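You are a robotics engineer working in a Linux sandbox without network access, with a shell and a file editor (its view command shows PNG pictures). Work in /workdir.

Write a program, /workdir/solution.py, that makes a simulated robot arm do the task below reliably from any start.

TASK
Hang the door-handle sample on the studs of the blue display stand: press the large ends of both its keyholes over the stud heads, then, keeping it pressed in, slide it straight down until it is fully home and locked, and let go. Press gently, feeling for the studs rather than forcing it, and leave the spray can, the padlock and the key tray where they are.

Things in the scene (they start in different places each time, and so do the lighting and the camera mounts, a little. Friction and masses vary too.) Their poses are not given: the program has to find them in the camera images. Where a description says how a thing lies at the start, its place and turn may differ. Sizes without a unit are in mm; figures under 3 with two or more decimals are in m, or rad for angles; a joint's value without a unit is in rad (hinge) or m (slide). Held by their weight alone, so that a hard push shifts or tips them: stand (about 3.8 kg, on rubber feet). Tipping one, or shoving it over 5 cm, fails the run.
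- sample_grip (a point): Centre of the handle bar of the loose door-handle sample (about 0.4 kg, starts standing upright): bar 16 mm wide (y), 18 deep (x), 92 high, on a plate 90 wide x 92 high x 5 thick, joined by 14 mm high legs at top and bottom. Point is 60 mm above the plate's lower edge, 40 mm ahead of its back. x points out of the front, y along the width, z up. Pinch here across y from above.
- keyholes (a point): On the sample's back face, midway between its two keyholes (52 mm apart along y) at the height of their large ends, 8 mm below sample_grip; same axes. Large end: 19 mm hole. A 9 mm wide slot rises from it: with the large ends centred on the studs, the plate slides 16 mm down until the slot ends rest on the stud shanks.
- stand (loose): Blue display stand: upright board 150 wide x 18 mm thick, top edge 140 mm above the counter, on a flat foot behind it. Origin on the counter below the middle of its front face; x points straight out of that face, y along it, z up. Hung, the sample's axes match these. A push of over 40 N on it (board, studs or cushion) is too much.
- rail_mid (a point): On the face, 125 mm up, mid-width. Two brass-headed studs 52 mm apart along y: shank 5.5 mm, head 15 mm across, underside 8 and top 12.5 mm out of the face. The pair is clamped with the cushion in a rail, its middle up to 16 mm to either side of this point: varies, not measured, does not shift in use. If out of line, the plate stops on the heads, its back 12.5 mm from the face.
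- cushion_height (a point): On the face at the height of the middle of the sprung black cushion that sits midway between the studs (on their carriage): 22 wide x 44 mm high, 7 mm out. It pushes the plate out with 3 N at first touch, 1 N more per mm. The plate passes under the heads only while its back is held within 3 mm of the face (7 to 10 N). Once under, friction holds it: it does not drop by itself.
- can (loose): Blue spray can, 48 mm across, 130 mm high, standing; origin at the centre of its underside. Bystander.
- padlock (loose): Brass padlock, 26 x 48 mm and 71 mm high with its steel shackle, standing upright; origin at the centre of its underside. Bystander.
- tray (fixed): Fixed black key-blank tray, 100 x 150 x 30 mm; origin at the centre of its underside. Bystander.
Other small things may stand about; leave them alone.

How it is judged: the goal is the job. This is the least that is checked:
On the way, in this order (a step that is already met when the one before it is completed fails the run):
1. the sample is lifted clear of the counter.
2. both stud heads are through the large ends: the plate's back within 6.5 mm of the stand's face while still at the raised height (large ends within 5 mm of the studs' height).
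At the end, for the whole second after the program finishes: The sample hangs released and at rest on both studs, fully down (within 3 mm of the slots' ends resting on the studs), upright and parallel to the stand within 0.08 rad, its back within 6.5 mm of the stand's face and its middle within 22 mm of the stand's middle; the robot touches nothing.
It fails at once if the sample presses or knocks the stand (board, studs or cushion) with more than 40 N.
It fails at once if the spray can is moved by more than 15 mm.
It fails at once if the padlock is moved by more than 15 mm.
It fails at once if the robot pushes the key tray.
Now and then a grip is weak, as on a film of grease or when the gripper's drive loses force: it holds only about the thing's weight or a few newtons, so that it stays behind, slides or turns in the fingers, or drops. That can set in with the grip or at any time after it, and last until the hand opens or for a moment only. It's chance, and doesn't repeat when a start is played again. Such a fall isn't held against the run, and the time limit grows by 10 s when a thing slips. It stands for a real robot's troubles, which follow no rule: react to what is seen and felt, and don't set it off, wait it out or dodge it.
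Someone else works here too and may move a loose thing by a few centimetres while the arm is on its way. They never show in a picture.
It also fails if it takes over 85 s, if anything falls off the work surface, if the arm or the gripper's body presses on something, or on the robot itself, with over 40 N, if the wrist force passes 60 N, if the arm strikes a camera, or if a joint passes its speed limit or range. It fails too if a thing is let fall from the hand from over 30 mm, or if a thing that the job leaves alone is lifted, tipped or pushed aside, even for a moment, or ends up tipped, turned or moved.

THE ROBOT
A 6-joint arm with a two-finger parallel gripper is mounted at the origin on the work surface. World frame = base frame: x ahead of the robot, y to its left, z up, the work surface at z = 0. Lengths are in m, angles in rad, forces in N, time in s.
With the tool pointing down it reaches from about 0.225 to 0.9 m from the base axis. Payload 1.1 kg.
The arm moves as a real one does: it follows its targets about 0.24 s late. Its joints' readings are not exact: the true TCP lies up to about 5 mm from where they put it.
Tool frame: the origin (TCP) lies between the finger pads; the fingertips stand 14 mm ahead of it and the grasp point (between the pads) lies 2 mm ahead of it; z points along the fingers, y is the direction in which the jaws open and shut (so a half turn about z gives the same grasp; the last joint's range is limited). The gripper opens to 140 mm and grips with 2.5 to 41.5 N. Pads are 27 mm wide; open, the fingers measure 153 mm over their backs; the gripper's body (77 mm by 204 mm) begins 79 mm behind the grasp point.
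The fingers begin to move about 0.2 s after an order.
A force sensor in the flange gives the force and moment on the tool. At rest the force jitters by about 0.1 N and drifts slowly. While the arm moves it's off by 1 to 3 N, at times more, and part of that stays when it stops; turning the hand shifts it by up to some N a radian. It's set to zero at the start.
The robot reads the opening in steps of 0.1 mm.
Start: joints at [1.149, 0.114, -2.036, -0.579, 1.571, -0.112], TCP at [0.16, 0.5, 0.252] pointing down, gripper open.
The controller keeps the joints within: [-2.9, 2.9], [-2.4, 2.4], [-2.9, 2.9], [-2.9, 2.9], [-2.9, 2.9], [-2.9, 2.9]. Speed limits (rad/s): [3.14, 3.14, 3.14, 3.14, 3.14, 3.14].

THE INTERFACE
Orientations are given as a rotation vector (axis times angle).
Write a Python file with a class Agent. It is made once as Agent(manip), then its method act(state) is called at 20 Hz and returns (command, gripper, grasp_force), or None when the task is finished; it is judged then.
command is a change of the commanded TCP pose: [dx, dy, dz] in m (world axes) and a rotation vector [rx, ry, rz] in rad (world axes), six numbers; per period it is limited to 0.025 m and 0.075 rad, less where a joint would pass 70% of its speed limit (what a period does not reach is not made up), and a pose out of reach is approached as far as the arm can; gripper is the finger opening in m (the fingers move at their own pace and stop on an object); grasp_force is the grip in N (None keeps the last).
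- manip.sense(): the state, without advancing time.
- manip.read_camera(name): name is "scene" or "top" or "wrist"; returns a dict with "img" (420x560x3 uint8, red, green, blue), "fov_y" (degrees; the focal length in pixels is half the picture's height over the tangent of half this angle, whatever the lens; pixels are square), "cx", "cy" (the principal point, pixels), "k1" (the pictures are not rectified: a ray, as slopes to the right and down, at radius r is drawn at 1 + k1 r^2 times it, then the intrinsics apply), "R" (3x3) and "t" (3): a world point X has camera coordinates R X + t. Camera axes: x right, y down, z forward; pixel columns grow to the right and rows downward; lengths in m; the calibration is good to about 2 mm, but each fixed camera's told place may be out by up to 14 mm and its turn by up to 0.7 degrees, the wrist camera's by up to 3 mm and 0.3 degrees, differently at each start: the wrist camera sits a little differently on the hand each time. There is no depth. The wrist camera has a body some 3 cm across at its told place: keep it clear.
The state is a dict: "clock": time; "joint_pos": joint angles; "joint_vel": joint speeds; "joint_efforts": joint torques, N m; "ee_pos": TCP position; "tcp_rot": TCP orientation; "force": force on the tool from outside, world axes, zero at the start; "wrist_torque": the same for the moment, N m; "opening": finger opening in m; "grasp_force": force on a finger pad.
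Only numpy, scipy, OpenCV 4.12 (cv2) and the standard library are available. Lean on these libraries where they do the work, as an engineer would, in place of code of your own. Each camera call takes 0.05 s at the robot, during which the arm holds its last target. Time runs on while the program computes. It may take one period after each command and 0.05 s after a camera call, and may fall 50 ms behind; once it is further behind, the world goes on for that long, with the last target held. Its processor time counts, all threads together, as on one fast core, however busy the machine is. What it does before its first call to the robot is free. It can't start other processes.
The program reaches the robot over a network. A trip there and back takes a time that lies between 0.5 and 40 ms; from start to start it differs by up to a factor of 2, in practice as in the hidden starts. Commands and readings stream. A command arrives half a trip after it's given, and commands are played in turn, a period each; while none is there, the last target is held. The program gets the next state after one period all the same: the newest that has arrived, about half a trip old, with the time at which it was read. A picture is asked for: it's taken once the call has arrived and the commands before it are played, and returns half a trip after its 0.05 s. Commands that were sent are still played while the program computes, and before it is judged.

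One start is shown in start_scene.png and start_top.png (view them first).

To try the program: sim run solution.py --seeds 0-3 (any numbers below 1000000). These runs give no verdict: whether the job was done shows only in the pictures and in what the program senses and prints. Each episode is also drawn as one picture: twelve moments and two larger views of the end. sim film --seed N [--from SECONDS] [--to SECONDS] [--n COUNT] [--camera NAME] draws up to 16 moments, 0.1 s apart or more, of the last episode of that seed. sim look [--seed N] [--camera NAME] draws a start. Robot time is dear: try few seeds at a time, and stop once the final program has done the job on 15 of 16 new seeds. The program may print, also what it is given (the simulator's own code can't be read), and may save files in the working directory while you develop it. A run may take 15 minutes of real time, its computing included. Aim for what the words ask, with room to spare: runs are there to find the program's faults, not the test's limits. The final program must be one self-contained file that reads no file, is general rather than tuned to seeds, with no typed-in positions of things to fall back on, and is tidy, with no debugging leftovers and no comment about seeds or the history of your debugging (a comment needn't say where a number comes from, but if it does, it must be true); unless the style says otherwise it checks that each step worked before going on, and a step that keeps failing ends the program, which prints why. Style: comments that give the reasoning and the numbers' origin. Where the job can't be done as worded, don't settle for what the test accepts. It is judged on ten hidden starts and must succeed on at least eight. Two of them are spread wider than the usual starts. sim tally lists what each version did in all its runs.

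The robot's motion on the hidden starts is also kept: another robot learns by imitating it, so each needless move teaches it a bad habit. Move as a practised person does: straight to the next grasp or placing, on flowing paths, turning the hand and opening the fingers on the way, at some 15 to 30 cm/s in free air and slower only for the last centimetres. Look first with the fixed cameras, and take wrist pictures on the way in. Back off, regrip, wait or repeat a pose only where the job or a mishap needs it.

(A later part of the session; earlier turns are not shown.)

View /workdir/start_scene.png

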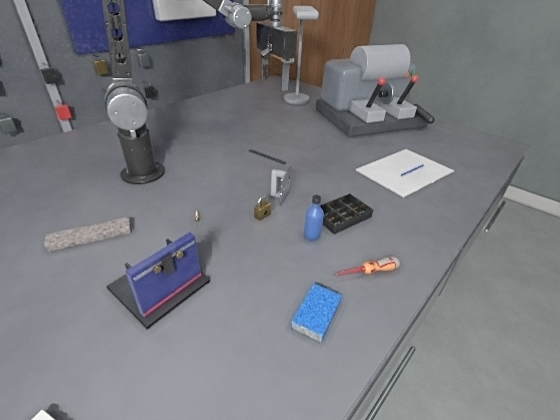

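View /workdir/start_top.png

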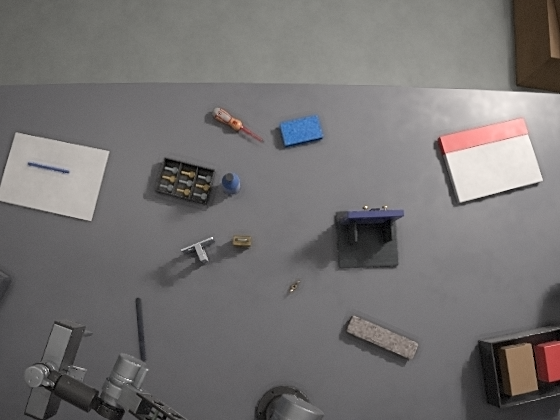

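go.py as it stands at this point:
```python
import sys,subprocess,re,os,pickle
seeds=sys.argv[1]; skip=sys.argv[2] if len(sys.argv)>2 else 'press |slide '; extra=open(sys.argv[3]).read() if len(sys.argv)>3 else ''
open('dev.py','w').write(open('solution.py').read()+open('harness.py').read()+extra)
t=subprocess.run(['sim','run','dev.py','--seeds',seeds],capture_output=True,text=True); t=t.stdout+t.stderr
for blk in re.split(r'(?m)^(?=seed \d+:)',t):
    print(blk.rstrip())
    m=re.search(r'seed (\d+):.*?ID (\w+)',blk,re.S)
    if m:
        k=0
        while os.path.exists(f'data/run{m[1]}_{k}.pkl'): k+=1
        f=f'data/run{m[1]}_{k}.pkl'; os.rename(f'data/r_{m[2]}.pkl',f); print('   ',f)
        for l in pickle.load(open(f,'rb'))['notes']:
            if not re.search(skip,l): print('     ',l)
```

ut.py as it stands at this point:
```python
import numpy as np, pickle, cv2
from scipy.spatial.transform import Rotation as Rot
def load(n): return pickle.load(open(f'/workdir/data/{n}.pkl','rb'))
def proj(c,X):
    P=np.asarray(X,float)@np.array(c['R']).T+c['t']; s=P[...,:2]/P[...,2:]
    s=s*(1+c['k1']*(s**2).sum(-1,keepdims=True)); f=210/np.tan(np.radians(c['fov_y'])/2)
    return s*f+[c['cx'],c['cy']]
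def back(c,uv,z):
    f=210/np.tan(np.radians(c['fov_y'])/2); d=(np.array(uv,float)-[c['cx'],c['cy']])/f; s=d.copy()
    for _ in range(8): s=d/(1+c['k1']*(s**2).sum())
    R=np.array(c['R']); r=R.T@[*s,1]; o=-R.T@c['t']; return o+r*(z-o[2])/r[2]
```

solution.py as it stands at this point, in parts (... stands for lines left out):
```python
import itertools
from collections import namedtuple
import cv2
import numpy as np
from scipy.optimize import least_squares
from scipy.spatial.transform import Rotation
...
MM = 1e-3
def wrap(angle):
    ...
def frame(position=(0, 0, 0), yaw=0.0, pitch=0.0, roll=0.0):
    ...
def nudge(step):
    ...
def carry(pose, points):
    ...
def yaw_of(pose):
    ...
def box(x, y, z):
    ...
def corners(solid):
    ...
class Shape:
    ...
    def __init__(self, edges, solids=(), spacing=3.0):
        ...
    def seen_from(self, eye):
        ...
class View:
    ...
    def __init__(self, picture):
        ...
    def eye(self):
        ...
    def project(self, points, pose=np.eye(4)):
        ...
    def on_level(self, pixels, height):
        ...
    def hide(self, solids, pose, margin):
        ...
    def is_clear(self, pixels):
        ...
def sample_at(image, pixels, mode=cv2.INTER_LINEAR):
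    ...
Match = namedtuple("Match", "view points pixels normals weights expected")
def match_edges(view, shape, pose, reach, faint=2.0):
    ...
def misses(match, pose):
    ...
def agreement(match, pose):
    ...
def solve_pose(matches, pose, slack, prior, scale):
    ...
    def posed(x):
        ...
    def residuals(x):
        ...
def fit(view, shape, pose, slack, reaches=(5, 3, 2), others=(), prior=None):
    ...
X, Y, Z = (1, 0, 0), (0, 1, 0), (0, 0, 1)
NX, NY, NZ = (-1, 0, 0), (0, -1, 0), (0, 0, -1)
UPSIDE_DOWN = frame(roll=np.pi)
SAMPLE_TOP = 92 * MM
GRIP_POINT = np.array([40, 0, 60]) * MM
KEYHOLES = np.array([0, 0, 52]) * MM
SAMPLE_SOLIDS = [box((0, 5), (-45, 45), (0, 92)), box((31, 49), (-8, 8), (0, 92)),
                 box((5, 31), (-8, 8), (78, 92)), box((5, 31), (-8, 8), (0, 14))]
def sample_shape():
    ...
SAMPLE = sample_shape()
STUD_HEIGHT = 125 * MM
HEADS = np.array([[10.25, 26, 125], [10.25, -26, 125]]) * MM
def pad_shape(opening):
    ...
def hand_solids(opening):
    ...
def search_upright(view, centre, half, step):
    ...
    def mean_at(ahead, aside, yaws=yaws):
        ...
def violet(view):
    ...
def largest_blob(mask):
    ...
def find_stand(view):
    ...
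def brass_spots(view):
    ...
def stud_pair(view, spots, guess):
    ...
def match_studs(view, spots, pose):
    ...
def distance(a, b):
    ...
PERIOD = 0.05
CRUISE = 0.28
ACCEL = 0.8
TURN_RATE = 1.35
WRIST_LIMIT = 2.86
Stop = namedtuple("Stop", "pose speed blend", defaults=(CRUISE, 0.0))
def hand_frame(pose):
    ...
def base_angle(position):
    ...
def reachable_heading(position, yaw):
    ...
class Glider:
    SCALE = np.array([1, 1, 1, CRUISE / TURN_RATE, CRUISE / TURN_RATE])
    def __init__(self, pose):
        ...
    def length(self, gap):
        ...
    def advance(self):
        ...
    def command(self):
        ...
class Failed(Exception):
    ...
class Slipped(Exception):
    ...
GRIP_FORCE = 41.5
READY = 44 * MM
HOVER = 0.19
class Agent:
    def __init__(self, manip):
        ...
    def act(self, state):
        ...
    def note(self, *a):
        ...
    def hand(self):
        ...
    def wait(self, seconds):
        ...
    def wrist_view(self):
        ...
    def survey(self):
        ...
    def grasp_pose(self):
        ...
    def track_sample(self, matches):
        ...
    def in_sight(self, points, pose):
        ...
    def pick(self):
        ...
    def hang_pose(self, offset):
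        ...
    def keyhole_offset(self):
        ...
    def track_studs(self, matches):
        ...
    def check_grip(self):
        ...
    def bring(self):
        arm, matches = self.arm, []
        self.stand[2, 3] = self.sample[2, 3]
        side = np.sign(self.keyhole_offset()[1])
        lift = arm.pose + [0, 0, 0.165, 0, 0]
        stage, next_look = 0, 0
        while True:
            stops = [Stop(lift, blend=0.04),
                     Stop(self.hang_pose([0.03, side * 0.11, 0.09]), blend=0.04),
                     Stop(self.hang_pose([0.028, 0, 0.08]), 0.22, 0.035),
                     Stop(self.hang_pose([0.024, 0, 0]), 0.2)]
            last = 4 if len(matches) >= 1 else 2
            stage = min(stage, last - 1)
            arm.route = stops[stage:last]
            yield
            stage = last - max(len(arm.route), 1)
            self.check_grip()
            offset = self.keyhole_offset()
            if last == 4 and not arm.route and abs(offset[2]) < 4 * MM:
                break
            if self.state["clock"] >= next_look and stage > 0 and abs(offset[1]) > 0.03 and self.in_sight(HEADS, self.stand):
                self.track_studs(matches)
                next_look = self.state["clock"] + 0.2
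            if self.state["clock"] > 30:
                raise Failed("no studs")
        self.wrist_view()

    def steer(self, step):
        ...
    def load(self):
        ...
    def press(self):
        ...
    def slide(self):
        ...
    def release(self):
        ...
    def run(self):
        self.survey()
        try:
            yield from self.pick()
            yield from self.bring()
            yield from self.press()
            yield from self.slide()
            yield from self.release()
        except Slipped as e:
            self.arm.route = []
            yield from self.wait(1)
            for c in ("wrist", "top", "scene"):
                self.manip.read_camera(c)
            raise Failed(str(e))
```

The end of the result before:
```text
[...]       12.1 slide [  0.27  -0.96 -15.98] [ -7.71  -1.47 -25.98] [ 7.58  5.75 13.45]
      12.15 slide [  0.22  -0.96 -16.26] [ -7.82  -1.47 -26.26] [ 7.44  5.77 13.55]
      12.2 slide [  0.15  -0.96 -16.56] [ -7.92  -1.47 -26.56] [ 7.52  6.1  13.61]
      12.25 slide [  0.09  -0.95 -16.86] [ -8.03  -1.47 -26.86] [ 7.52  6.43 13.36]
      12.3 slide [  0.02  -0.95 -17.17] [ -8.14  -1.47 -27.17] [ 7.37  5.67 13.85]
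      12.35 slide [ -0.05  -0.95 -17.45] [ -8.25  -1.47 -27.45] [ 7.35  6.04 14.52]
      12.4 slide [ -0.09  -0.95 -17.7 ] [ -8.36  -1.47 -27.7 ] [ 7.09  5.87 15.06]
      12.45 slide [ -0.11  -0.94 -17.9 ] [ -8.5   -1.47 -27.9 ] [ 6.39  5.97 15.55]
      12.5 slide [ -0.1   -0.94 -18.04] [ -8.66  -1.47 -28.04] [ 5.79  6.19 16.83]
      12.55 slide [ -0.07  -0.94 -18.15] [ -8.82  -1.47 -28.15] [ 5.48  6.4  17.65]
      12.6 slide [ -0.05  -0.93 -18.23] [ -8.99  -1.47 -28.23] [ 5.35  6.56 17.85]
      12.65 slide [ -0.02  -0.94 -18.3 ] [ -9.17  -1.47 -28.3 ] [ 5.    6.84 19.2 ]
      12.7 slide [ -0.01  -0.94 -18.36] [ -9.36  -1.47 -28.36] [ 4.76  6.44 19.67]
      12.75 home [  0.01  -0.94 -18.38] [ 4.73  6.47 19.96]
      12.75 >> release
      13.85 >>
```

```bash
cd /workdir; python3 - <<'E'
s=open('solution.py').read()
s=s.replace('''stage > 0 and abs(offset[1]) > 0.03 and self.in_sight(HEADS, self.stand):''','''stage > 0 and (stage == 3 or self.in_sight(HEADS, self.stand)):''')
s=s.replace('''            yield from self.slide()
''','''            yield from self.wait(.3)
            self.wrist_view()
            yield from self.slide()
            self.wrist_view()
''')
open('solution.py','w').write(s)
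E
python3 go.py 0-3; python3 go.py 5-8
```

```text

seed 0: ran (15.57 s)
  peaks (forces smoothed over 0.04 s; joint_speed as a share of its limit): {'wrist_N': 17.21, 'joint_speed': 0.27}
  printed:
    ID 87a92bdb
    data/run0_0.pkl
      0.0 mount [ 0.03  0.03 -3.23 -0.    0.   -0.  ] 0.8452
      0.0 top [621.37 185.6    0.    75.     0.     0.  ] [ 519.   -219.57    0.    -19.38    0.      0.  ]
      0.0 >> pick
      1.925 search [612.48 185.23  -6.15  77.62   0.     0.  ] 1.0 104
      2.2333 track [612.8  184.65  -6.97  77.57   0.     0.  ] 0.9298 57
      2.5417 track [612.69 184.7   -6.74  77.71   0.     0.  ] 0.9855 69
      2.9083 track [612.6  184.44  -6.82  77.71   0.     0.  ] 1.0 71
      3.9083 closed 0.0158 41.4951 0.0
      3.9083 bar [-0.83 -0.55  6.04]
      3.9083 >> bring
      6.1167 no studs 1
      6.325 studs [ 508.11 -212.64   -6.83  -19.49    0.      0.  ] 2 [ 32.96 125.93  92.1 ]
      6.5333 studs [ 508.04 -212.48   -6.63  -19.45    0.      0.  ] 2 [ 39.21 112.29  90.75]
      6.75 studs [ 508.2  -212.28   -6.37  -19.59    0.      0.  ] 1 [41.85 95.77 89.86]
      6.9667 studs [ 508.86 -211.85   -5.4   -19.7     0.      0.  ] 1 [37.27 66.21 85.32]
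      7.175 studs [ 508.86 -211.85   -5.4   -19.7     0.      0.  ] None [32.97 34.77 83.02]
      7.3833 studs [ 508.86 -211.85   -5.4   -19.7     0.      0.  ] None [28.92  8.44 75.15]
      7.5917 studs [ 508.86 -211.85   -5.4   -19.7     0.      0.  ] None [25.66 -5.07 55.  ]
      7.8083 studs [ 508.86 -211.85   -5.4   -19.7     0.      0.  ] None [24.09 -5.68 28.2 ]
      8.025 studs [ 508.86 -211.85   -5.4   -19.7     0.      0.  ] None [23.9  -1.61  9.23]
      8.1833 >> press
      10.1917 >> 
      10.4917 >> slide
      13.05 home [  0.13  -0.45 -18.42] [ 5.83  6.08 17.61]
      13.05 >> release
      14.2167 >> 
seed 1: ran (17.79 s)
  peaks (forces smoothed over 0.04 s; joint_speed as a share of its limit): {'wrist_N': 18.33, 'joint_speed': 0.44}
  printed:
    ID 6c8fb9f3
    data/run1_0.pkl
      0.0 mount [-0.39 -2.1  -1.67 -0.    0.    0.  ] 1.0
      0.0 top [ 491.44   88.06    0.   -125.      0.      0.  ] [616.76 -89.77   0.    20.33   0.     0.  ]
      0.0 >> pick
      2.525 search [ 503.32   65.71   -4.93 -125.28    0.      0.  ] 0.9747 79
      2.8417 track [ 503.23   65.83   -5.05 -125.33    0.      0.  ] 1.0 104
      3.1583 track [ 503.02   65.89   -4.57 -125.36    0.      0.  ] 1.0 88
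      3.525 track [ 502.97   65.91   -4.56 -125.37    0.      0.  ] 0.9574 47
      3.8333 track [ 502.78   65.8    -4.15 -125.37    0.      0.  ] 0.8889 45
      4.6333 closed 0.0158 41.4937 0.0
      4.6333 bar [0.85 0.29 5.91]
      4.6333 >> bring
      5.5917 no studs 1
      5.8 no studs 1
      6.0167 studs [ 627.56 -117.03   -3.04   18.14    0.      0.  ] 2 [-52.31 216.35  93.37]
      6.9833 studs [ 627.3  -116.97   -2.59   18.22    0.      0.  ] 1 [-19.54 182.3   91.19]
      7.2 studs [ 626.3  -118.24   -1.97   18.16    0.      0.  ] 2 [ -8.85 167.52  89.83]
      7.4083 studs [ 626.33 -118.38   -2.18   18.14    0.      0.  ] 2 [ -0.3  154.02  89.77]
      7.6167 studs [ 626.37 -118.5    -2.39   18.12    0.      0.  ] 2 [  9.19 139.61  89.81]
      7.825 studs [ 626.39 -118.62   -2.55   18.15    0.      0.  ] 2 [ 19.81 123.72  89.67]
      8.0417 studs [ 626.4  -118.7    -2.66   18.17    0.      0.  ] 2 [ 28.2  101.25  88.42]
      8.2583 studs [ 626.39 -118.7    -2.65   18.15    0.      0.  ] 1 [31.36 73.01 86.07]
      8.475 studs [ 626.39 -118.7    -2.65   18.15    0.      0.  ] None [31.04 39.9  84.21]
      8.6917 studs [ 626.39 -118.7    -2.65   18.15    0.      0.  ] None [28.65 13.43 74.65]
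      8.9 studs [ 626.39 -118.7    -2.65   18.15    0.      0.  ] None [27.79 -0.37 56.07]
      9.1083 studs [ 626.39 -118.7    -2.65   18.15    0.      0.  ] None [25.71 -1.35 28.79]
      9.325 studs [ 626.39 -118.7    -2.65   18.15    0.      0.  ] None [24.39 -0.57  9.05]
      9.4917 >> press
      11.6583 >> 
      11.9583 >> slide
      15.325 home [ -0.66  -1.31 -18.79] [ 7.71  3.4  12.66]
      15.325 >> release
      16.4333 >> 
seed 2: ran (14.25 s)
  peaks (forces smoothed over 0.04 s; joint_speed as a share of its limit): {'wrist_N': 12.59, 'joint_speed': 0.56}; upsets: ['sample was moved 19 mm at 3.2 s']
  printed:
    Giving up: blocked at [11.55 -0.67  2.23] 9.420785182439388
    ID f53259ed
    data/run2_0.pkl
      0.0 mount [-0.95 -0.39 -2.76 -0.    0.   -0.  ] 0.9405
      0.0 top [ 642.18  221.26    0.   -150.      0.      0.  ] [ 440.64 -281.4     0.    -15.8     0.      0.  ]
      0.0 >> pick
      2.625 search [ 621.83  214.86   -2.21 -150.56    0.      0.  ] 0.8491 106
      2.9333 track [ 622.67  215.21   -3.52 -150.15    0.      0.  ] 0.8571 98
      3.2417 track [ 622.9   215.44   -3.45 -150.11    0.      0.  ] 0.7703 74
      3.55 track [ 624.1   216.05   -5.87 -150.26    0.      0.  ] 0.2597 77
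      3.6 search [611.22 249.65   0.2   -8.13   0.     0.  ] 0.3673 98
      3.65 search [ 655.08  288.44    1.15 -148.6     0.      0.  ] 0.3704 81
      4.0167 search [ 643.37  228.03   -0.31 -117.14    0.      0.  ] 0.2203 59
      4.0667 search [622.95 188.59  -2.94 119.38   0.     0.  ] 0.2547 106
      4.4333 search [630.6  202.56   1.01 117.5    0.     0.  ] 0.3649 74
      4.4833 search [628.   243.1    0.15  -2.87   0.     0.  ] 0.3478 69
      4.8417 search [ 641.77  208.46   -6.32 -150.4     0.      0.  ] 0.9726 73
      5.2 track [ 642.1   208.73   -7.24 -150.34    0.      0.  ] 0.9718 71
      5.5083 track [ 642.32  208.75   -7.83 -150.27    0.      0.  ] 0.9747 79
      5.8167 track [ 643.08  208.97   -9.48 -150.3     0.      0.  ] 0.9692 65
      6.6167 closed 0.0158 41.5086 0.0
      6.6167 bar [ 0.79 -0.32  6.01]
      6.6167 >> bring
      9.1833 no studs 1
      9.4 studs [ 418.23 -284.98   -7.28  -16.69    0.      0.  ] 2 [ 45.13 154.    89.98]
      9.6083 studs [ 419.18 -284.17   -5.95  -16.72    0.      0.  ] 2 [ 45.73 130.39  87.79]
      9.8167 studs [ 419.25 -284.1    -5.84  -16.69    0.      0.  ] 2 [ 45.42 108.57  87.23]
      10.025 studs [ 419.44 -283.93   -5.56  -16.76    0.      0.  ] 1 [41.15 78.46 85.44]
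      10.2417 studs [ 419.44 -283.93   -5.56  -16.76    0.      0.  ] None [35.76 45.25 83.42]
      10.4583 studs [ 419.44 -283.93   -5.56  -16.76    0.      0.  ] None [30.78 15.86 78.44]
      10.675 studs [ 419.44 -283.93   -5.56  -16.76    0.      0.  ] None [26.66 -2.27 62.98]
      10.8833 studs [ 419.44 -283.93   -5.56  -16.76    0.      0.  ] None [24.81 -6.26 39.42]
      11.0917 studs [ 419.44 -283.93   -5.56  -16.76    0.      0.  ] None [23.57 -3.61 15.93]
      11.3 studs [ 419.44 -283.93   -5.56  -16.76    0.      0.  ] None [23.89 -0.36  4.09]
      11.4167 >> press
      12.8833 >> 
seed 3: ran (14.42 s)
  peaks (forces smoothed over 0.04 s; joint_speed as a share of its limit): {'wrist_N': 38.83, 'joint_speed': 0.31}; upsets: ['sample was moved 25 mm at 1.3 s']
  printed:
    ID 8a28d20b
seed 0 drawn, picture: /workdir/pics/film_33_0.png
seed 1 drawn, picture: /workdir/pics/film_33_1.png
seed 2 drawn, picture: /workdir/pics/film_33_2.png
seed 3 drawn, picture: /workdir/pics/film_33_3.png
4 run
    data/run3_0.pkl
      0.0 mount [ 1.45 -0.58 -3.49  0.    0.    0.  ] 0.8452
      0.0 top [473.74 199.07   0.   -25.     0.     0.  ] [ 402.86 -194.24    0.      1.01    0.      0.  ]
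      0.0 >> pick
      1.575 search [459.47 233.78  -4.91 -23.32   0.     0.  ] 0.9623 106
      1.8917 track [459.24 233.96  -4.26 -23.3    0.     0.  ] 1.0 90
      2.2083 track [459.23 233.81  -4.46 -23.28   0.     0.  ] 0.9583 96
      2.525 track [459.07 233.7   -4.75 -23.26   0.     0.  ] 1.0 50
      2.8333 track [459.09 233.61  -4.56 -23.2    0.     0.  ] 0.9574 47
      3.5833 closed 0.0158 41.4976 -0.0
      3.5833 bar [-0.47  0.85  6.02]
      3.5833 >> bring
      5.4917 no studs 1
      5.7 studs [ 398.22 -198.09   -5.78    3.33    0.      0.  ] 2 [ 44.46 153.64  95.86]
      5.9167 studs [ 398.55 -197.55   -5.17    3.34    0.      0.  ] 2 [ 40.08 126.18  92.62]
      6.1333 studs [ 398.64 -197.36   -4.88    3.36    0.      0.  ] 2 [ 36.14 100.95  88.83]
      6.35 studs [ 398.73 -197.2    -4.66    3.31    0.      0.  ] 1 [33.1  69.2  85.64]
      6.5583 studs [ 398.73 -197.2    -4.66    3.31    0.      0.  ] None [30.39 38.01 81.76]
      6.7667 studs [ 398.73 -197.2    -4.66    3.31    0.      0.  ] None [29.02 12.68 69.94]
      6.975 studs [ 398.73 -197.2    -4.66    3.31    0.      0.  ] None [27.21  1.69 46.8 ]
      7.1917 studs [ 398.73 -197.2    -4.66    3.31    0.      0.  ] None [25.38  0.55 20.27]
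      7.4083 studs [ 398.73 -197.2    -4.66    3.31    0.      0.  ] None [24.62  0.75  5.34]
      7.525 >> press
      9.5333 >> 
      9.8333 >> slide
      11.8917 home [  2.54  -0.56 -19.74] [-1.07 17.47 38.33]
      11.8917 >> release
      13.05 >> 

seed 5: ran (16.48 s)
  peaks (forces smoothed over 0.04 s; joint_speed as a share of its limit): {'wrist_N': 16.04, 'joint_speed': 0.49}
  printed:
    ID 95ffa56e
    data/run5_0.pkl
      0.0 mount [ 2.82  0.52 -0.39 -0.    0.    0.  ] 1.0
      0.0 top [600.43 349.37   0.   165.     0.     0.  ] [ 556.14 -219.35    0.     -8.22    0.      0.  ]
      0.0 >> pick
      2.025 search [597.88 357.13  -1.38 163.8    0.     0.  ] 1.0 59
      2.3417 track [599.53 356.69  -4.28 163.81   0.     0.  ] 1.0 52
      2.6583 track [599.64 356.64  -4.5  163.82   0.     0.  ] 0.8958 48
      3.025 track [599.78 356.28  -5.16 163.85   0.     0.  ] 1.0 44
      3.775 closed 0.0158 41.5031 -0.0
      3.775 bar [ 0.48 -0.88  6.16]
      3.775 >> bring
      6.8917 no studs 1
      7.1 studs [ 550.8  -239.56   -5.72   -9.06    0.      0.  ] 2 [ 24.18 146.16  92.07]
      7.3083 studs [ 551.56 -238.6    -4.39   -8.92    0.      0.  ] 2 [ 28.05 134.84  90.31]
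      7.5167 studs [ 551.26 -238.83   -4.79   -8.85    0.      0.  ] 2 [ 30.53 120.43  89.78]
      7.7333 studs [ 551.48 -238.56   -4.41   -8.88    0.      0.  ] 1 [30.23 91.04 87.2 ]
      7.95 studs [ 551.83 -238.19   -3.78   -8.91    0.      0.  ] 1 [29.36 57.99 84.3 ]
      8.1667 studs [ 551.83 -238.19   -3.78   -8.91    0.      0.  ] None [28.73 26.2  81.01]
      8.3833 studs [ 551.83 -238.19   -3.78   -8.91    0.      0.  ] None [28.39  3.1  69.57]
      8.5917 studs [ 551.83 -238.19   -3.78   -8.91    0.      0.  ] None [26.41 -5.4  47.15]
      8.8 studs [ 551.83 -238.19   -3.78   -8.91    0.      0.  ] None [24.56 -4.14 21.62]
      9.0083 studs [ 551.83 -238.19   -3.78   -8.91    0.      0.  ] None [24.15 -0.72  6.2 ]
      9.125 >> press
      11.1417 >> 
      11.4417 >> slide
      14.0083 home [  0.22  -1.19 -17.68] [ 6.41  2.72 13.73]
      14.0083 >> release
      15.125 >> 
seed 6: ran (10.16 s)
  peaks (forces smoothed over 0.04 s; joint_speed as a share of its limit): {'wrist_N': 10.16, 'joint_speed': 0.39}
  printed:
    Giving up: blocked at [13.15 -0.7   1.79] 8.766006538702014
    ID 5357eb5e
    data/run6_0.pkl
      0.0 mount [ 1.49 -0.06 -5.05 -0.    0.    0.  ] 0.869
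      0.0 top [470.4  293.93   0.   -50.     0.     0.  ] [ 526.74 -123.02    0.     -4.58    0.      0.  ]
      0.0 >> pick
      1.5417 search [473.13 302.81  -6.9  -51.84   0.     0.  ] 1.0 98
      1.8583 track [472.61 303.33  -5.13 -51.84   0.     0.  ] 0.9778 90
      2.1667 track [472.59 303.45  -4.86 -51.88   0.     0.  ] 0.949 98
      2.5333 track [472.57 303.61  -4.99 -51.93   0.     0.  ] 0.96 50
      2.9 track [472.54 303.73  -5.1  -51.95   0.     0.  ] 0.9583 48
      3.65 closed 0.0158 41.4856 0.0
      3.65 bar [0.07 0.98 5.98]
      3.65 >> bring
      5.6083 studs [ 520.88 -104.19  -10.08   -4.98    0.      0.  ] 2 [  2.29 173.8  102.83]
      5.8167 studs [ 521.23 -103.4    -9.03   -5.19    0.      0.  ] 2 [ 19.74 127.58  97.05]
      6.0333 studs [ 521.46 -102.96   -8.44   -5.36    0.      0.  ] 1 [26.08 93.2  92.43]
      6.25 studs [ 522.34 -101.83   -6.63   -5.43    0.      0.  ] 1 [27.   58.9  86.94]
      6.4583 studs [ 522.34 -101.83   -6.63   -5.43    0.      0.  ] None [27.45 27.07 81.67]
      6.675 studs [ 522.34 -101.83   -6.63   -5.43    0.      0.  ] None [26.84  3.05 67.35]
      6.8917 studs [ 522.34 -101.83   -6.63   -5.43    0.      0.  ] None [25.76 -5.29 43.95]
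      7.1083 studs [ 522.34 -101.83   -6.63   -5.43    0.      0.  ] None [24.37 -3.76 18.99]
      7.3167 studs [ 522.34 -101.83   -6.63   -5.43    0.      0.  ] None [24.2  -0.54  5.35]
      7.4333 >> press
      8.8 >> 
seed 7: ran (15.04 s)
  peaks (forces smoothed over 0.04 s; joint_speed as a share of its limit): {'wrist_N': 18.52, 'joint_speed': 0.19}
  printed:
    ID d692c021
    data/run7_0.pkl
      0.0 mount [ 1.06 -1.05 -2.46 -0.    0.   -0.  ] 0.8929
      0.0 top [627.6  147.36   0.    15.     0.     0.  ] [504.15 -52.27   0.   -10.21   0.     0.  ]
      0.0 >> pick
      2.125 search [623.25 153.27  -3.69  15.97   0.     0.  ] 0.9434 106
      2.4333 track [623.41 152.76  -4.35  15.87   0.     0.  ] 0.9811 106
      2.75 track [623.45 152.47  -4.68  15.85   0.     0.  ] 1.0 98
      3.0667 track [623.36 152.23  -5.06  15.76   0.     0.  ] 0.9811 53
      3.375 track [623.24 152.1   -5.34  15.77   0.     0.  ] 0.9701 67
      4.225 closed 0.0158 41.4995 -0.0
      4.225 bar [-0.89  0.5   6.  ]
      4.225 >> bring
      5.6833 no studs 0
      5.9 studs [493.29 -58.78  -4.   -11.25   0.     0.  ] 2 [ 41.69 133.37  94.94]
      6.1167 studs [493.23 -58.73  -4.03 -11.18   0.     0.  ] 2 [ 38.48 122.23  90.65]
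      6.325 studs [493.17 -58.69  -4.   -11.11   0.     0.  ] 2 [ 36.78 108.91  88.49]
      6.5333 studs [493.28 -58.53  -3.78 -11.22   0.     0.  ] 1 [34.36 81.75 86.26]
      6.7417 studs [493.75 -58.13  -2.99 -11.34   0.     0.  ] 1 [31.58 49.22 83.37]
      6.9583 studs [493.75 -58.13  -2.99 -11.34   0.     0.  ] None [29.25 18.91 78.19]
      7.1667 studs [493.75 -58.13  -2.99 -11.34   0.     0.  ] None [27.19  0.73 63.24]
      7.375 studs [493.75 -58.13  -2.99 -11.34   0.     0.  ] None [25.47 -3.98 38.11]
      7.5833 studs [493.75 -58.13  -2.99 -11.34   0.     0.  ] None [24.33 -2.68 14.96]
      7.8 >> press
      9.8583 >> 
      10.1583 >> slide
      12.5167 home [  0.98  -0.64 -17.97] [ 4.88  2.6  20.56]
      12.5167 >> release
      13.675 >> 
seed 8: ran (31.29 s)
  peaks (forces smoothed over 0.04 s; joint_speed as a share of its limit): {'wrist_N': 43.3, 'joint_speed': 0.35}; upsets: ['sample was moved 16 mm at 1.8 s']
  printed:
    ID b4c1f718
seed 5 drawn, picture: /workdir/pics/film_37_5.png
seed 6 drawn, picture: /workdir/pics/film_37_6.png
seed 7 drawn, picture: /workdir/pics/film_37_7.png
seed 8 drawn, picture: /workdir/pics/film_37_8.png
4 run
    data/run8_0.pkl
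      0.0 mount [ 0.32 -1.7  -3.61 -0.    0.   -0.  ] 0.8452
      0.0 top [423.96 287.45   0.   -35.     0.     0.  ] [ 552.41 -203.4     0.     10.61    0.      0.  ]
      0.0 >> pick
      1.2333 search [420.83 293.33  -3.6  -35.25   0.     0.  ] 0.8491 106
      1.5417 track [420.71 293.62  -3.2  -35.29   0.     0.  ] 0.8462 104
      1.85 track [420.86 293.49  -3.58 -35.42   0.     0.  ] 0.8778 90
      2.2083 track [420.81 293.66  -3.7  -35.5    0.     0.  ] 0.7143 56
      2.5167 track [421.01 293.49  -2.65 -35.63   0.     0.  ] 0.8 45
      3.4167 closed 0.0186 40.9649 0.0
      3.4167 bar [-0.21  1.02  6.08]
      3.4167 >> bring
      5.6833 studs [ 544.67 -189.32   -5.41   11.13    0.      0.  ] 2 [ 22.81 168.46  97.96]
      5.9 studs [ 545.4  -187.45   -3.2    11.17    0.      0.  ] 2 [ 29.44 121.74  92.19]
      6.1167 studs [ 545.52 -187.1    -2.85   11.15    0.      0.  ] 1 [30.61 89.04 88.57]
      6.3333 studs [ 545.7  -186.77   -2.43   11.21    0.      0.  ] 1 [29.93 55.04 85.08]
      6.5417 studs [ 545.7  -186.77   -2.43   11.21    0.      0.  ] None [28.82 24.43 79.14]
      6.75 studs [ 545.7  -186.77   -2.43   11.21    0.      0.  ] None [27.88  4.39 63.13]
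      6.9583 studs [ 545.7  -186.77   -2.43   11.21    0.      0.  ] None [26.42 -1.04 37.44]
      7.1667 studs [ 545.7  -186.77   -2.43   11.21    0.      0.  ] None [25.61 -0.65 14.88]
      7.3833 studs [ 545.7  -186.77   -2.43   11.21    0.      0.  ] None [25.35 -0.43  4.42]
      7.5 >> press
      26.1667 >> 
      26.4667 >> slide
      28.775 home [-124.73   -1.37  -19.26] [ 3.71 17.27 30.93]
      28.775 >> release
      29.9333 >>
```

View /workdir/pics/film_37_8.png

```bash
cd /workdir; cat > sh.py <<'E'
import sys; from ut import *
d=load(sys.argv[1]); P=d['pics']; a,b=(float(x) for x in sys.argv[2:4]); I=[]
for p in P:
    if a<=p['st']['clock']<=b:
        im=p['img'][...,::-1].copy() if len(sys.argv)>4 else cv2.resize(p['img'][150:360,160:440,::-1],None,fx=1.7,fy=1.7,interpolation=cv2.INTER_CUBIC)
        cv2.putText(im,f"{p['st']['clock']:.2f} {p['phase']}",(3,15),0,.5,(0,255,255)); I.append(im)
I=I[:16]; n=4 if len(sys.argv)<=4 else 3; I+=[I[0]*0]*(-len(I)%n); cv2.imwrite('m1.png',np.vstack([np.hstack(I[k:k+n]) for k in range(0,len(I),n)]))
E
python3 sh.py run8_0 1.4 30; python3 -c "
from ut import *
for l in load('run3_0')['notes']:
  if 'press ' in l or 'slide ' in l: print(l)
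for l in [l for l in load('run8_0')['notes'] if 'press ' in l][:70:3]: print(l)"
```

View /workdir/m1.png

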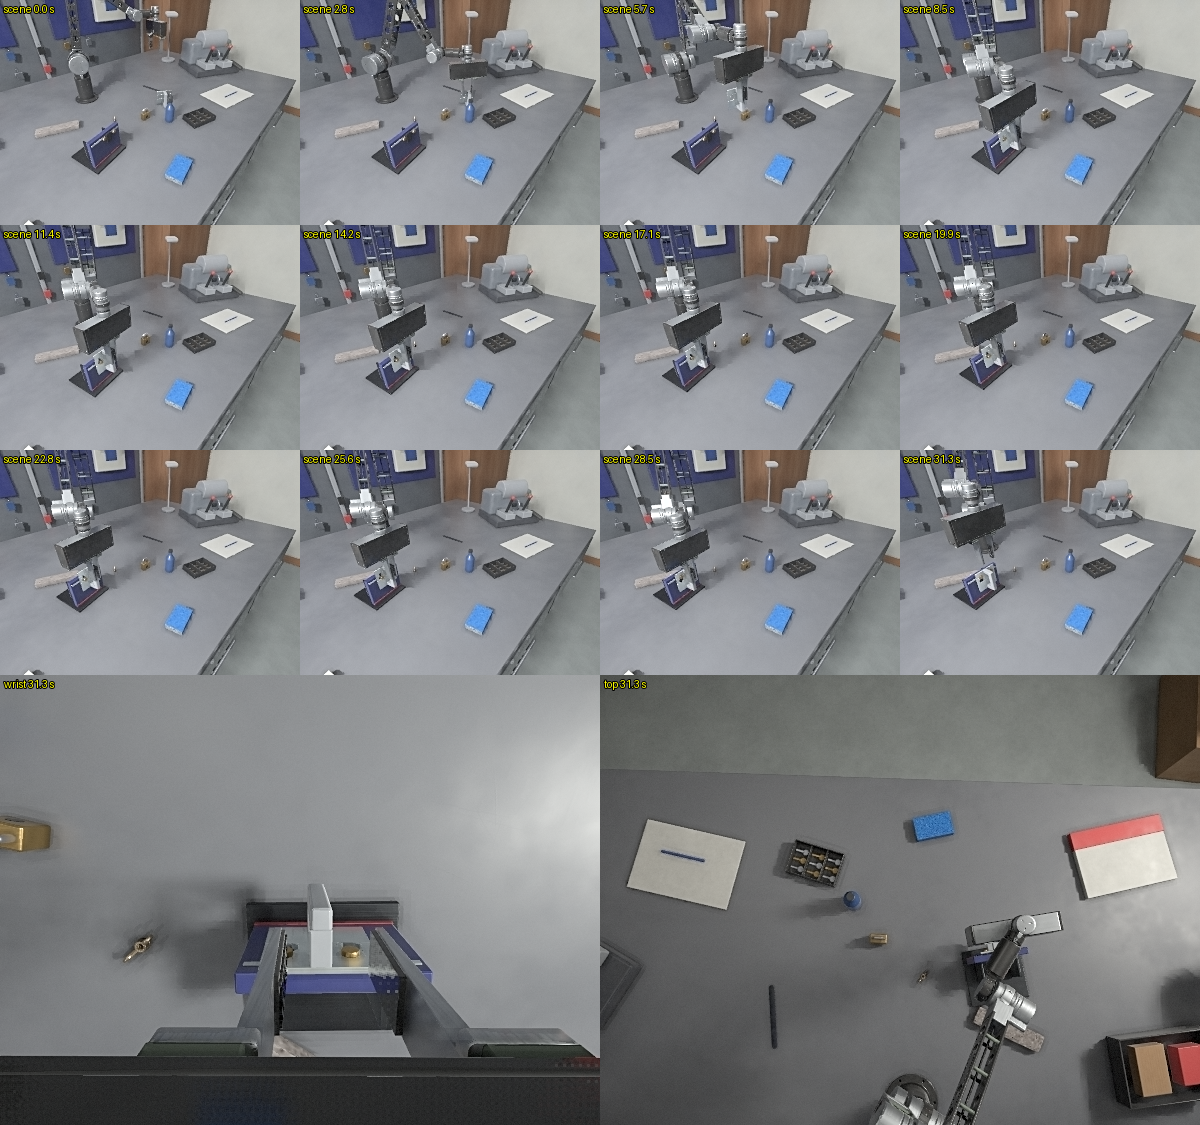

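```text
7.525 press [24.57  0.65  2.77] [22.5  0.   0. ] [0. 0. 0.]
7.6333 press [24.66  0.53  2.08] [21.  0.  0.] [0.15 0.03 0.15]
7.6833 press [24.65  0.52  1.91] [19.5  0.   0. ] [-0.19  0.21  0.44]
7.7333 press [24.5   0.51  1.77] [18.   -0.06 -0.21] [ 0.18 -0.18  0.31]
7.7833 press [24.    0.52  1.46] [16.5  -0.12 -0.39] [ 0.05 -0.11  0.01]
7.8333 press [23.02  0.6   0.97] [15.  -0.2 -0.5] [ 0.32 -0.13 -0.25]
7.8833 press [21.77  0.71  0.61] [15.   -0.28 -0.58] [ 0.09 -0.05  0.05]
7.9333 press [20.47  0.72  0.48] [15.   -0.37 -0.64] [0.01 0.15 0.05]
7.9833 press [19.13  0.66  0.46] [15.   -0.45 -0.69] [-0.38  0.24 -0.31]
8.0333 press [17.88  0.59  0.47] [14.3  -0.52 -0.75] [-0.15 -0.12  0.01]
8.0833 press [16.93  0.52  0.49] [13.6  -0.58 -0.81] [-0.02 -0.02 -0.26]
8.1333 press [16.32  0.42  0.5 ] [12.9  -0.63 -0.86] [-0.38 -0.27 -0.21]
8.1833 press [15.9   0.3   0.49] [12.2  -0.67 -0.92] [ 0.05 -0.44 -0.4 ]
8.2333 press [15.48  0.2   0.45] [11.5  -0.69 -0.98] [ 0.06  0.15 -0.53]
8.2833 press [14.96  0.12  0.39] [10.96 -0.7  -1.03] [ 0.19  0.39 -0.28]
8.3333 press [14.36  0.08  0.31] [10.36 -0.71 -1.06] [ 0.37 -0.12 -0.49]
8.3833 press [13.71  0.05  0.24] [ 9.71 -0.72 -1.09] [-0.03 -0.19 -0.04]
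8.4333 press [13.05  0.02  0.19] [ 9.05 -0.72 -1.11] [ 0.16 -0.13 -0.21]
8.4833 press [12.42 -0.01  0.15] [ 8.42 -0.72 -1.11] [ 0.03  0.17 -0.49]
8.5333 press [11.8  -0.03  0.11] [ 7.8  -0.72 -1.11] [ 0.07  0.09 -0.64]
8.5833 press [11.17 -0.05  0.07] [ 7.17 -0.72 -1.11] [ 0.29  0.35 -0.64]
8.6333 press [10.54 -0.07  0.05] [ 6.54 -0.72 -1.11] [ 0.08  0.62 -0.95]
8.6833 press [ 9.9  -0.07  0.02] [ 5.9  -0.72 -1.11] [ 0.13  0.63 -0.4 ]
8.7333 press [ 9.26 -0.07  0.  ] [ 5.26 -0.72 -1.11] [-0.06  0.57 -0.6 ]
8.7833 press [ 8.64 -0.08  0.01] [ 4.66 -0.72 -1.11] [-0.08  0.64 -0.3 ]
8.8333 press [ 8.36 -0.08  0.14] [ 4.06 -0.72 -1.11] [ 2.39  0.36 -1.48]
8.8833 press [ 8.19 -0.09  0.32] [ 3.46 -0.72 -1.11] [ 3.33  0.28 -2.28]
8.9333 press [ 7.7  -0.08  0.37] [ 2.86 -0.72 -1.11] [ 4.11  0.41 -2.42]
8.9833 press [ 7.13 -0.07  0.38] [ 2.26 -0.72 -1.11] [ 5.13 -0.03 -2.65]
9.0333 press [ 6.56 -0.07  0.4 ] [ 1.66 -0.72 -1.11] [ 5.36  0.53 -3.1 ]
9.0833 press [ 5.97 -0.07  0.42] [ 1.06 -0.72 -1.11] [ 5.86  0.62 -3.1 ]
9.1333 press [ 5.43 -0.07  0.45] [ 0.46 -0.72 -1.11] [ 6.32  0.02 -3.65]
9.1833 press [ 4.94 -0.07  0.48] [-0.14 -0.72 -1.11] [ 6.57 -0.17 -3.95]
9.2333 press [ 4.45 -0.06  0.51] [-0.74 -0.72 -1.11] [ 6.94 -0.17 -4.25]
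9.2833 press [ 3.98 -0.06  0.54] [-1.34 -0.72 -1.11] [ 7.38 -0.42 -4.47]
9.3333 press [ 3.49 -0.05  0.56] [-1.94 -0.72 -1.11] [ 7.66 -0.46 -4.88]
9.3833 press [ 3.02 -0.05  0.59] [-2.54 -0.72 -1.11] [ 8.15 -0.49 -5.65]
9.4333 press [ 2.6  -0.04  0.66] [-3.14 -0.72 -1.11] [ 8.49 -0.06 -4.97]
9.4833 press [ 2.2  -0.04  0.76] [-3.74 -0.72 -1.11] [ 8.92 -0.42 -4.88]
9.8333 slide [-0.24  0.02  1.06] [-3.74 -0.72 -2.61] [10.94 -0.7  -5.99]
9.9417 slide [-0.41  0.02  1.06] [-3.73 -0.72 -4.11] [11.26 -0.52 -5.74]
9.9917 slide [-0.44  0.02  1.06] [-3.73 -0.72 -5.61] [10.99 -0.52 -6.14]
10.0417 slide [-0.44  0.    1.06] [-3.74 -0.72 -7.11] [10.89 -0.1  -5.89]
10.0917 slide [-0.4  -0.03  0.97] [-3.76 -0.72 -8.61] [10.09  0.47 -4.16]
10.1417 slide [-0.16 -0.13  0.68] [-3.83 -0.72 -9.32] [8.67 2.48 1.02]
10.1917 slide [ 0.39 -0.45  0.33] [-3.91 -0.72 -9.67] [8.46 2.6  3.3 ]
10.2417 slide [ 0.84 -0.86 -0.29] [ -3.99  -0.72 -10.29] [8.49 1.06 4.05]
10.2917 slide [ 1.06 -1.23 -1.19] [ -4.07  -0.72 -11.19] [8.06 0.28 4.56]
10.3417 slide [ 1.13 -1.42 -2.16] [ -4.18  -0.72 -12.16] [7.44 0.36 4.27]
10.3917 slide [ 1.1  -1.53 -3.04] [ -4.28  -0.72 -13.04] [7.69 0.72 4.29]
10.4417 slide [ 1.08 -1.62 -3.83] [ -4.4   -0.72 -13.83] [7.05 0.46 4.27]
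10.4917 slide [ 1.07 -1.69 -4.58] [ -4.52  -0.72 -14.58] [6.97 0.34 5.2 ]
10.5417 slide [ 1.05 -1.73 -5.37] [ -4.62  -0.72 -15.37] [7.66 1.16 6.56]
10.5917 slide [ 1.24 -1.69 -6.01] [ -4.75  -0.72 -16.01] [ 6.54  3.65 10.41]
10.6417 slide [ 1.54 -1.56 -6.52] [ -4.91  -0.72 -16.52] [ 5.78  5.52 13.66]
10.6917 slide [ 1.83 -1.38 -7.  ] [ -5.06  -0.72 -17.  ] [ 6.    7.45 16.03]
10.7417 slide [ 1.98 -0.98 -7.69] [ -5.14  -0.72 -17.69] [ 8.18  8.74 12.16]
10.7917 slide [ 1.51 -0.33 -8.92] [ -5.21  -0.72 -18.92] [8.78 9.09 8.74]
10.8417 slide [  0.72   0.02 -10.27] [ -5.27  -0.72 -20.27] [9.13 6.28 5.27]
10.8917 slide [  0.34   0.01 -11.21] [ -5.33  -0.72 -21.21] [8.86 5.5  6.06]
10.9417 slide [  0.3    0.01 -11.93] [ -5.4   -0.72 -21.93] [8.85 5.47 6.59]
10.9917 slide [  0.3    0.01 -12.71] [ -5.46  -0.72 -22.71] [8.97 5.62 6.42]
11.0417 slide [  0.28   0.   -13.62] [ -5.52  -0.72 -23.62] [8.74 5.42 6.59]
11.0917 slide [  0.23   0.   -14.58] [ -5.59  -0.72 -24.58] [8.93 5.43 6.09]
11.1417 slide [  0.18   0.01 -15.51] [ -5.64  -0.72 -25.51] [9.26 5.19 6.01]
11.1917 slide [  0.28  -0.05 -16.22] [ -5.77  -0.72 -26.22] [ 6.65  7.83 13.32]
11.2417 slide [  0.59  -0.22 -16.6 ] [ -5.95  -0.72 -26.6 ] [ 4.85  9.33 17.31]
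11.2917 slide [  0.81  -0.34 -17.04] [ -6.15  -0.72 -27.04] [ 3.92 10.29 19.26]
11.3417 slide [  1.13  -0.45 -17.48] [ -6.35  -0.72 -27.48] [ 3.7  11.06 21.45]
11.3917 slide [  1.34  -0.52 -17.97] [ -6.55  -0.72 -27.97] [ 3.21 11.33 23.04]
11.4417 slide [  1.7   -0.54 -18.34] [ -6.75  -0.72 -28.34] [ 3.59 12.35 23.56]
11.4917 slide [  1.99  -0.56 -18.65] [ -6.95  -0.72 -28.65] [ 3.09 13.01 25.48]
11.5417 slide [  2.14  -0.52 -18.94] [ -7.15  -0.72 -28.94] [ 1.96 14.45 28.71]
11.5917 slide [  2.26  -0.5  -19.15] [ -7.35  -0.72 -29.15] [ 1.13 15.32 30.7 ]
11.6417 slide [  2.34  -0.49 -19.32] [ -7.55  -0.72 -29.32] [ 0.63 16.15 32.59]
11.6917 slide [  2.41  -0.51 -19.45] [ -7.75  -0.72 -29.45] [-0.03 16.78 34.23]
11.7417 slide [  2.46  -0.54 -19.55] [ -7.95  -0.72 -29.55] [-0.62 17.3  36.24]
11.7917 slide [  2.5   -0.53 -19.63] [ -8.15  -0.72 -29.63] [-0.69 17.03 36.68]
11.8417 slide [  2.53  -0.55 -19.7 ] [ -8.35  -0.72 -29.7 ] [-1.2  17.57 37.71]
7.5 press [25.29 -0.38  3.04] [22.5  0.   0. ] [0. 0. 0.]
7.7167 press [24.57  0.26  1.75] [18.   -0.03 -0.21] [-0.99  0.79 -0.47]
7.8667 press [21.69  1.86 -0.27] [15.   -0.49 -0.34] [-1.17  1.48 -0.3 ]
8.0167 press [16.79  1.76 -0.89] [13.73 -1.18 -0.09] [-2.42  1.39 -0.29]
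8.1667 press [15.12  0.43  0.07] [11.63 -1.51  0.03] [-2.43  0.87 -0.23]
8.3167 press [13.66 -0.46  0.74] [ 9.66 -1.43 -0.18] [-2.15  1.31 -0.65]
8.4667 press [11.87 -0.73  0.94] [ 7.87 -1.35 -0.28] [-0.51  1.09 -1.16]
8.6167 press [10.98 -0.65  1.29] [ 6.98 -1.35 -0.28] [ 1.87  0.31 -1.86]
8.7667 press [ 9.62 -0.65  1.32] [ 5.62 -1.35 -0.28] [ 3.32  0.71 -2.1 ]
8.9167 press [ 8.51 -0.65  1.38] [ 4.03 -1.35 -0.28] [ 4.6   0.94 -2.82]
9.0667 press [ 7.48 -0.62  1.49] [ 2.23 -1.35 -0.28] [ 5.72  0.27 -3.42]
9.2167 press [ 6.21 -0.59  1.59] [ 0.43 -1.35 -0.28] [ 6.44 -0.22 -3.95]
9.3667 press [ 5.32 -0.44  1.91] [-0.68 -1.35 -0.28] [ 9.5  -0.13 -5.05]
9.5167 press [ 3.78 -0.24  2.  ] [-2.2  -1.35 -0.28] [ 7.6   1.06 -4.38]
9.6667 press [ 2.6  -0.16  2.02] [-3.4  -1.35 -0.28] [ 8.52  0.73 -4.49]
9.8167 press [ 1.23 -0.09  2.02] [-4.77 -1.35 -0.28] [ 8.27  0.8  -4.03]
9.9667 press [-0.05 -0.05  2.02] [-6.05 -1.35 -0.28] [ 8.57  0.94 -4.04]
10.1167 press [-1.36 -0.02  2.03] [-7.36 -1.35 -0.28] [ 8.    1.33 -4.13]
10.2667 press [-2.64 -0.    2.03] [-8.64 -1.35 -0.28] [ 8.41  1.24 -3.85]
10.4167 press [-3.92  0.01  2.04] [-9.92 -1.35 -0.28] [ 8.57  1.19 -4.12]
10.5667 press [-5.2   0.01  2.05] [-11.2   -1.35  -0.28] [ 8.28  1.13 -3.81]
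10.7167 press [-6.48  0.02  2.05] [-12.48  -1.35  -0.28] [ 8.6   0.86 -3.66]
10.8667 press [-7.75  0.02  2.05] [-13.75  -1.35  -0.28] [ 8.63  0.66 -4.15]
11.0167 press [-9.01  0.02  2.06] [-15.01  -1.35  -0.28] [ 8.95  1.55 -3.71]
```

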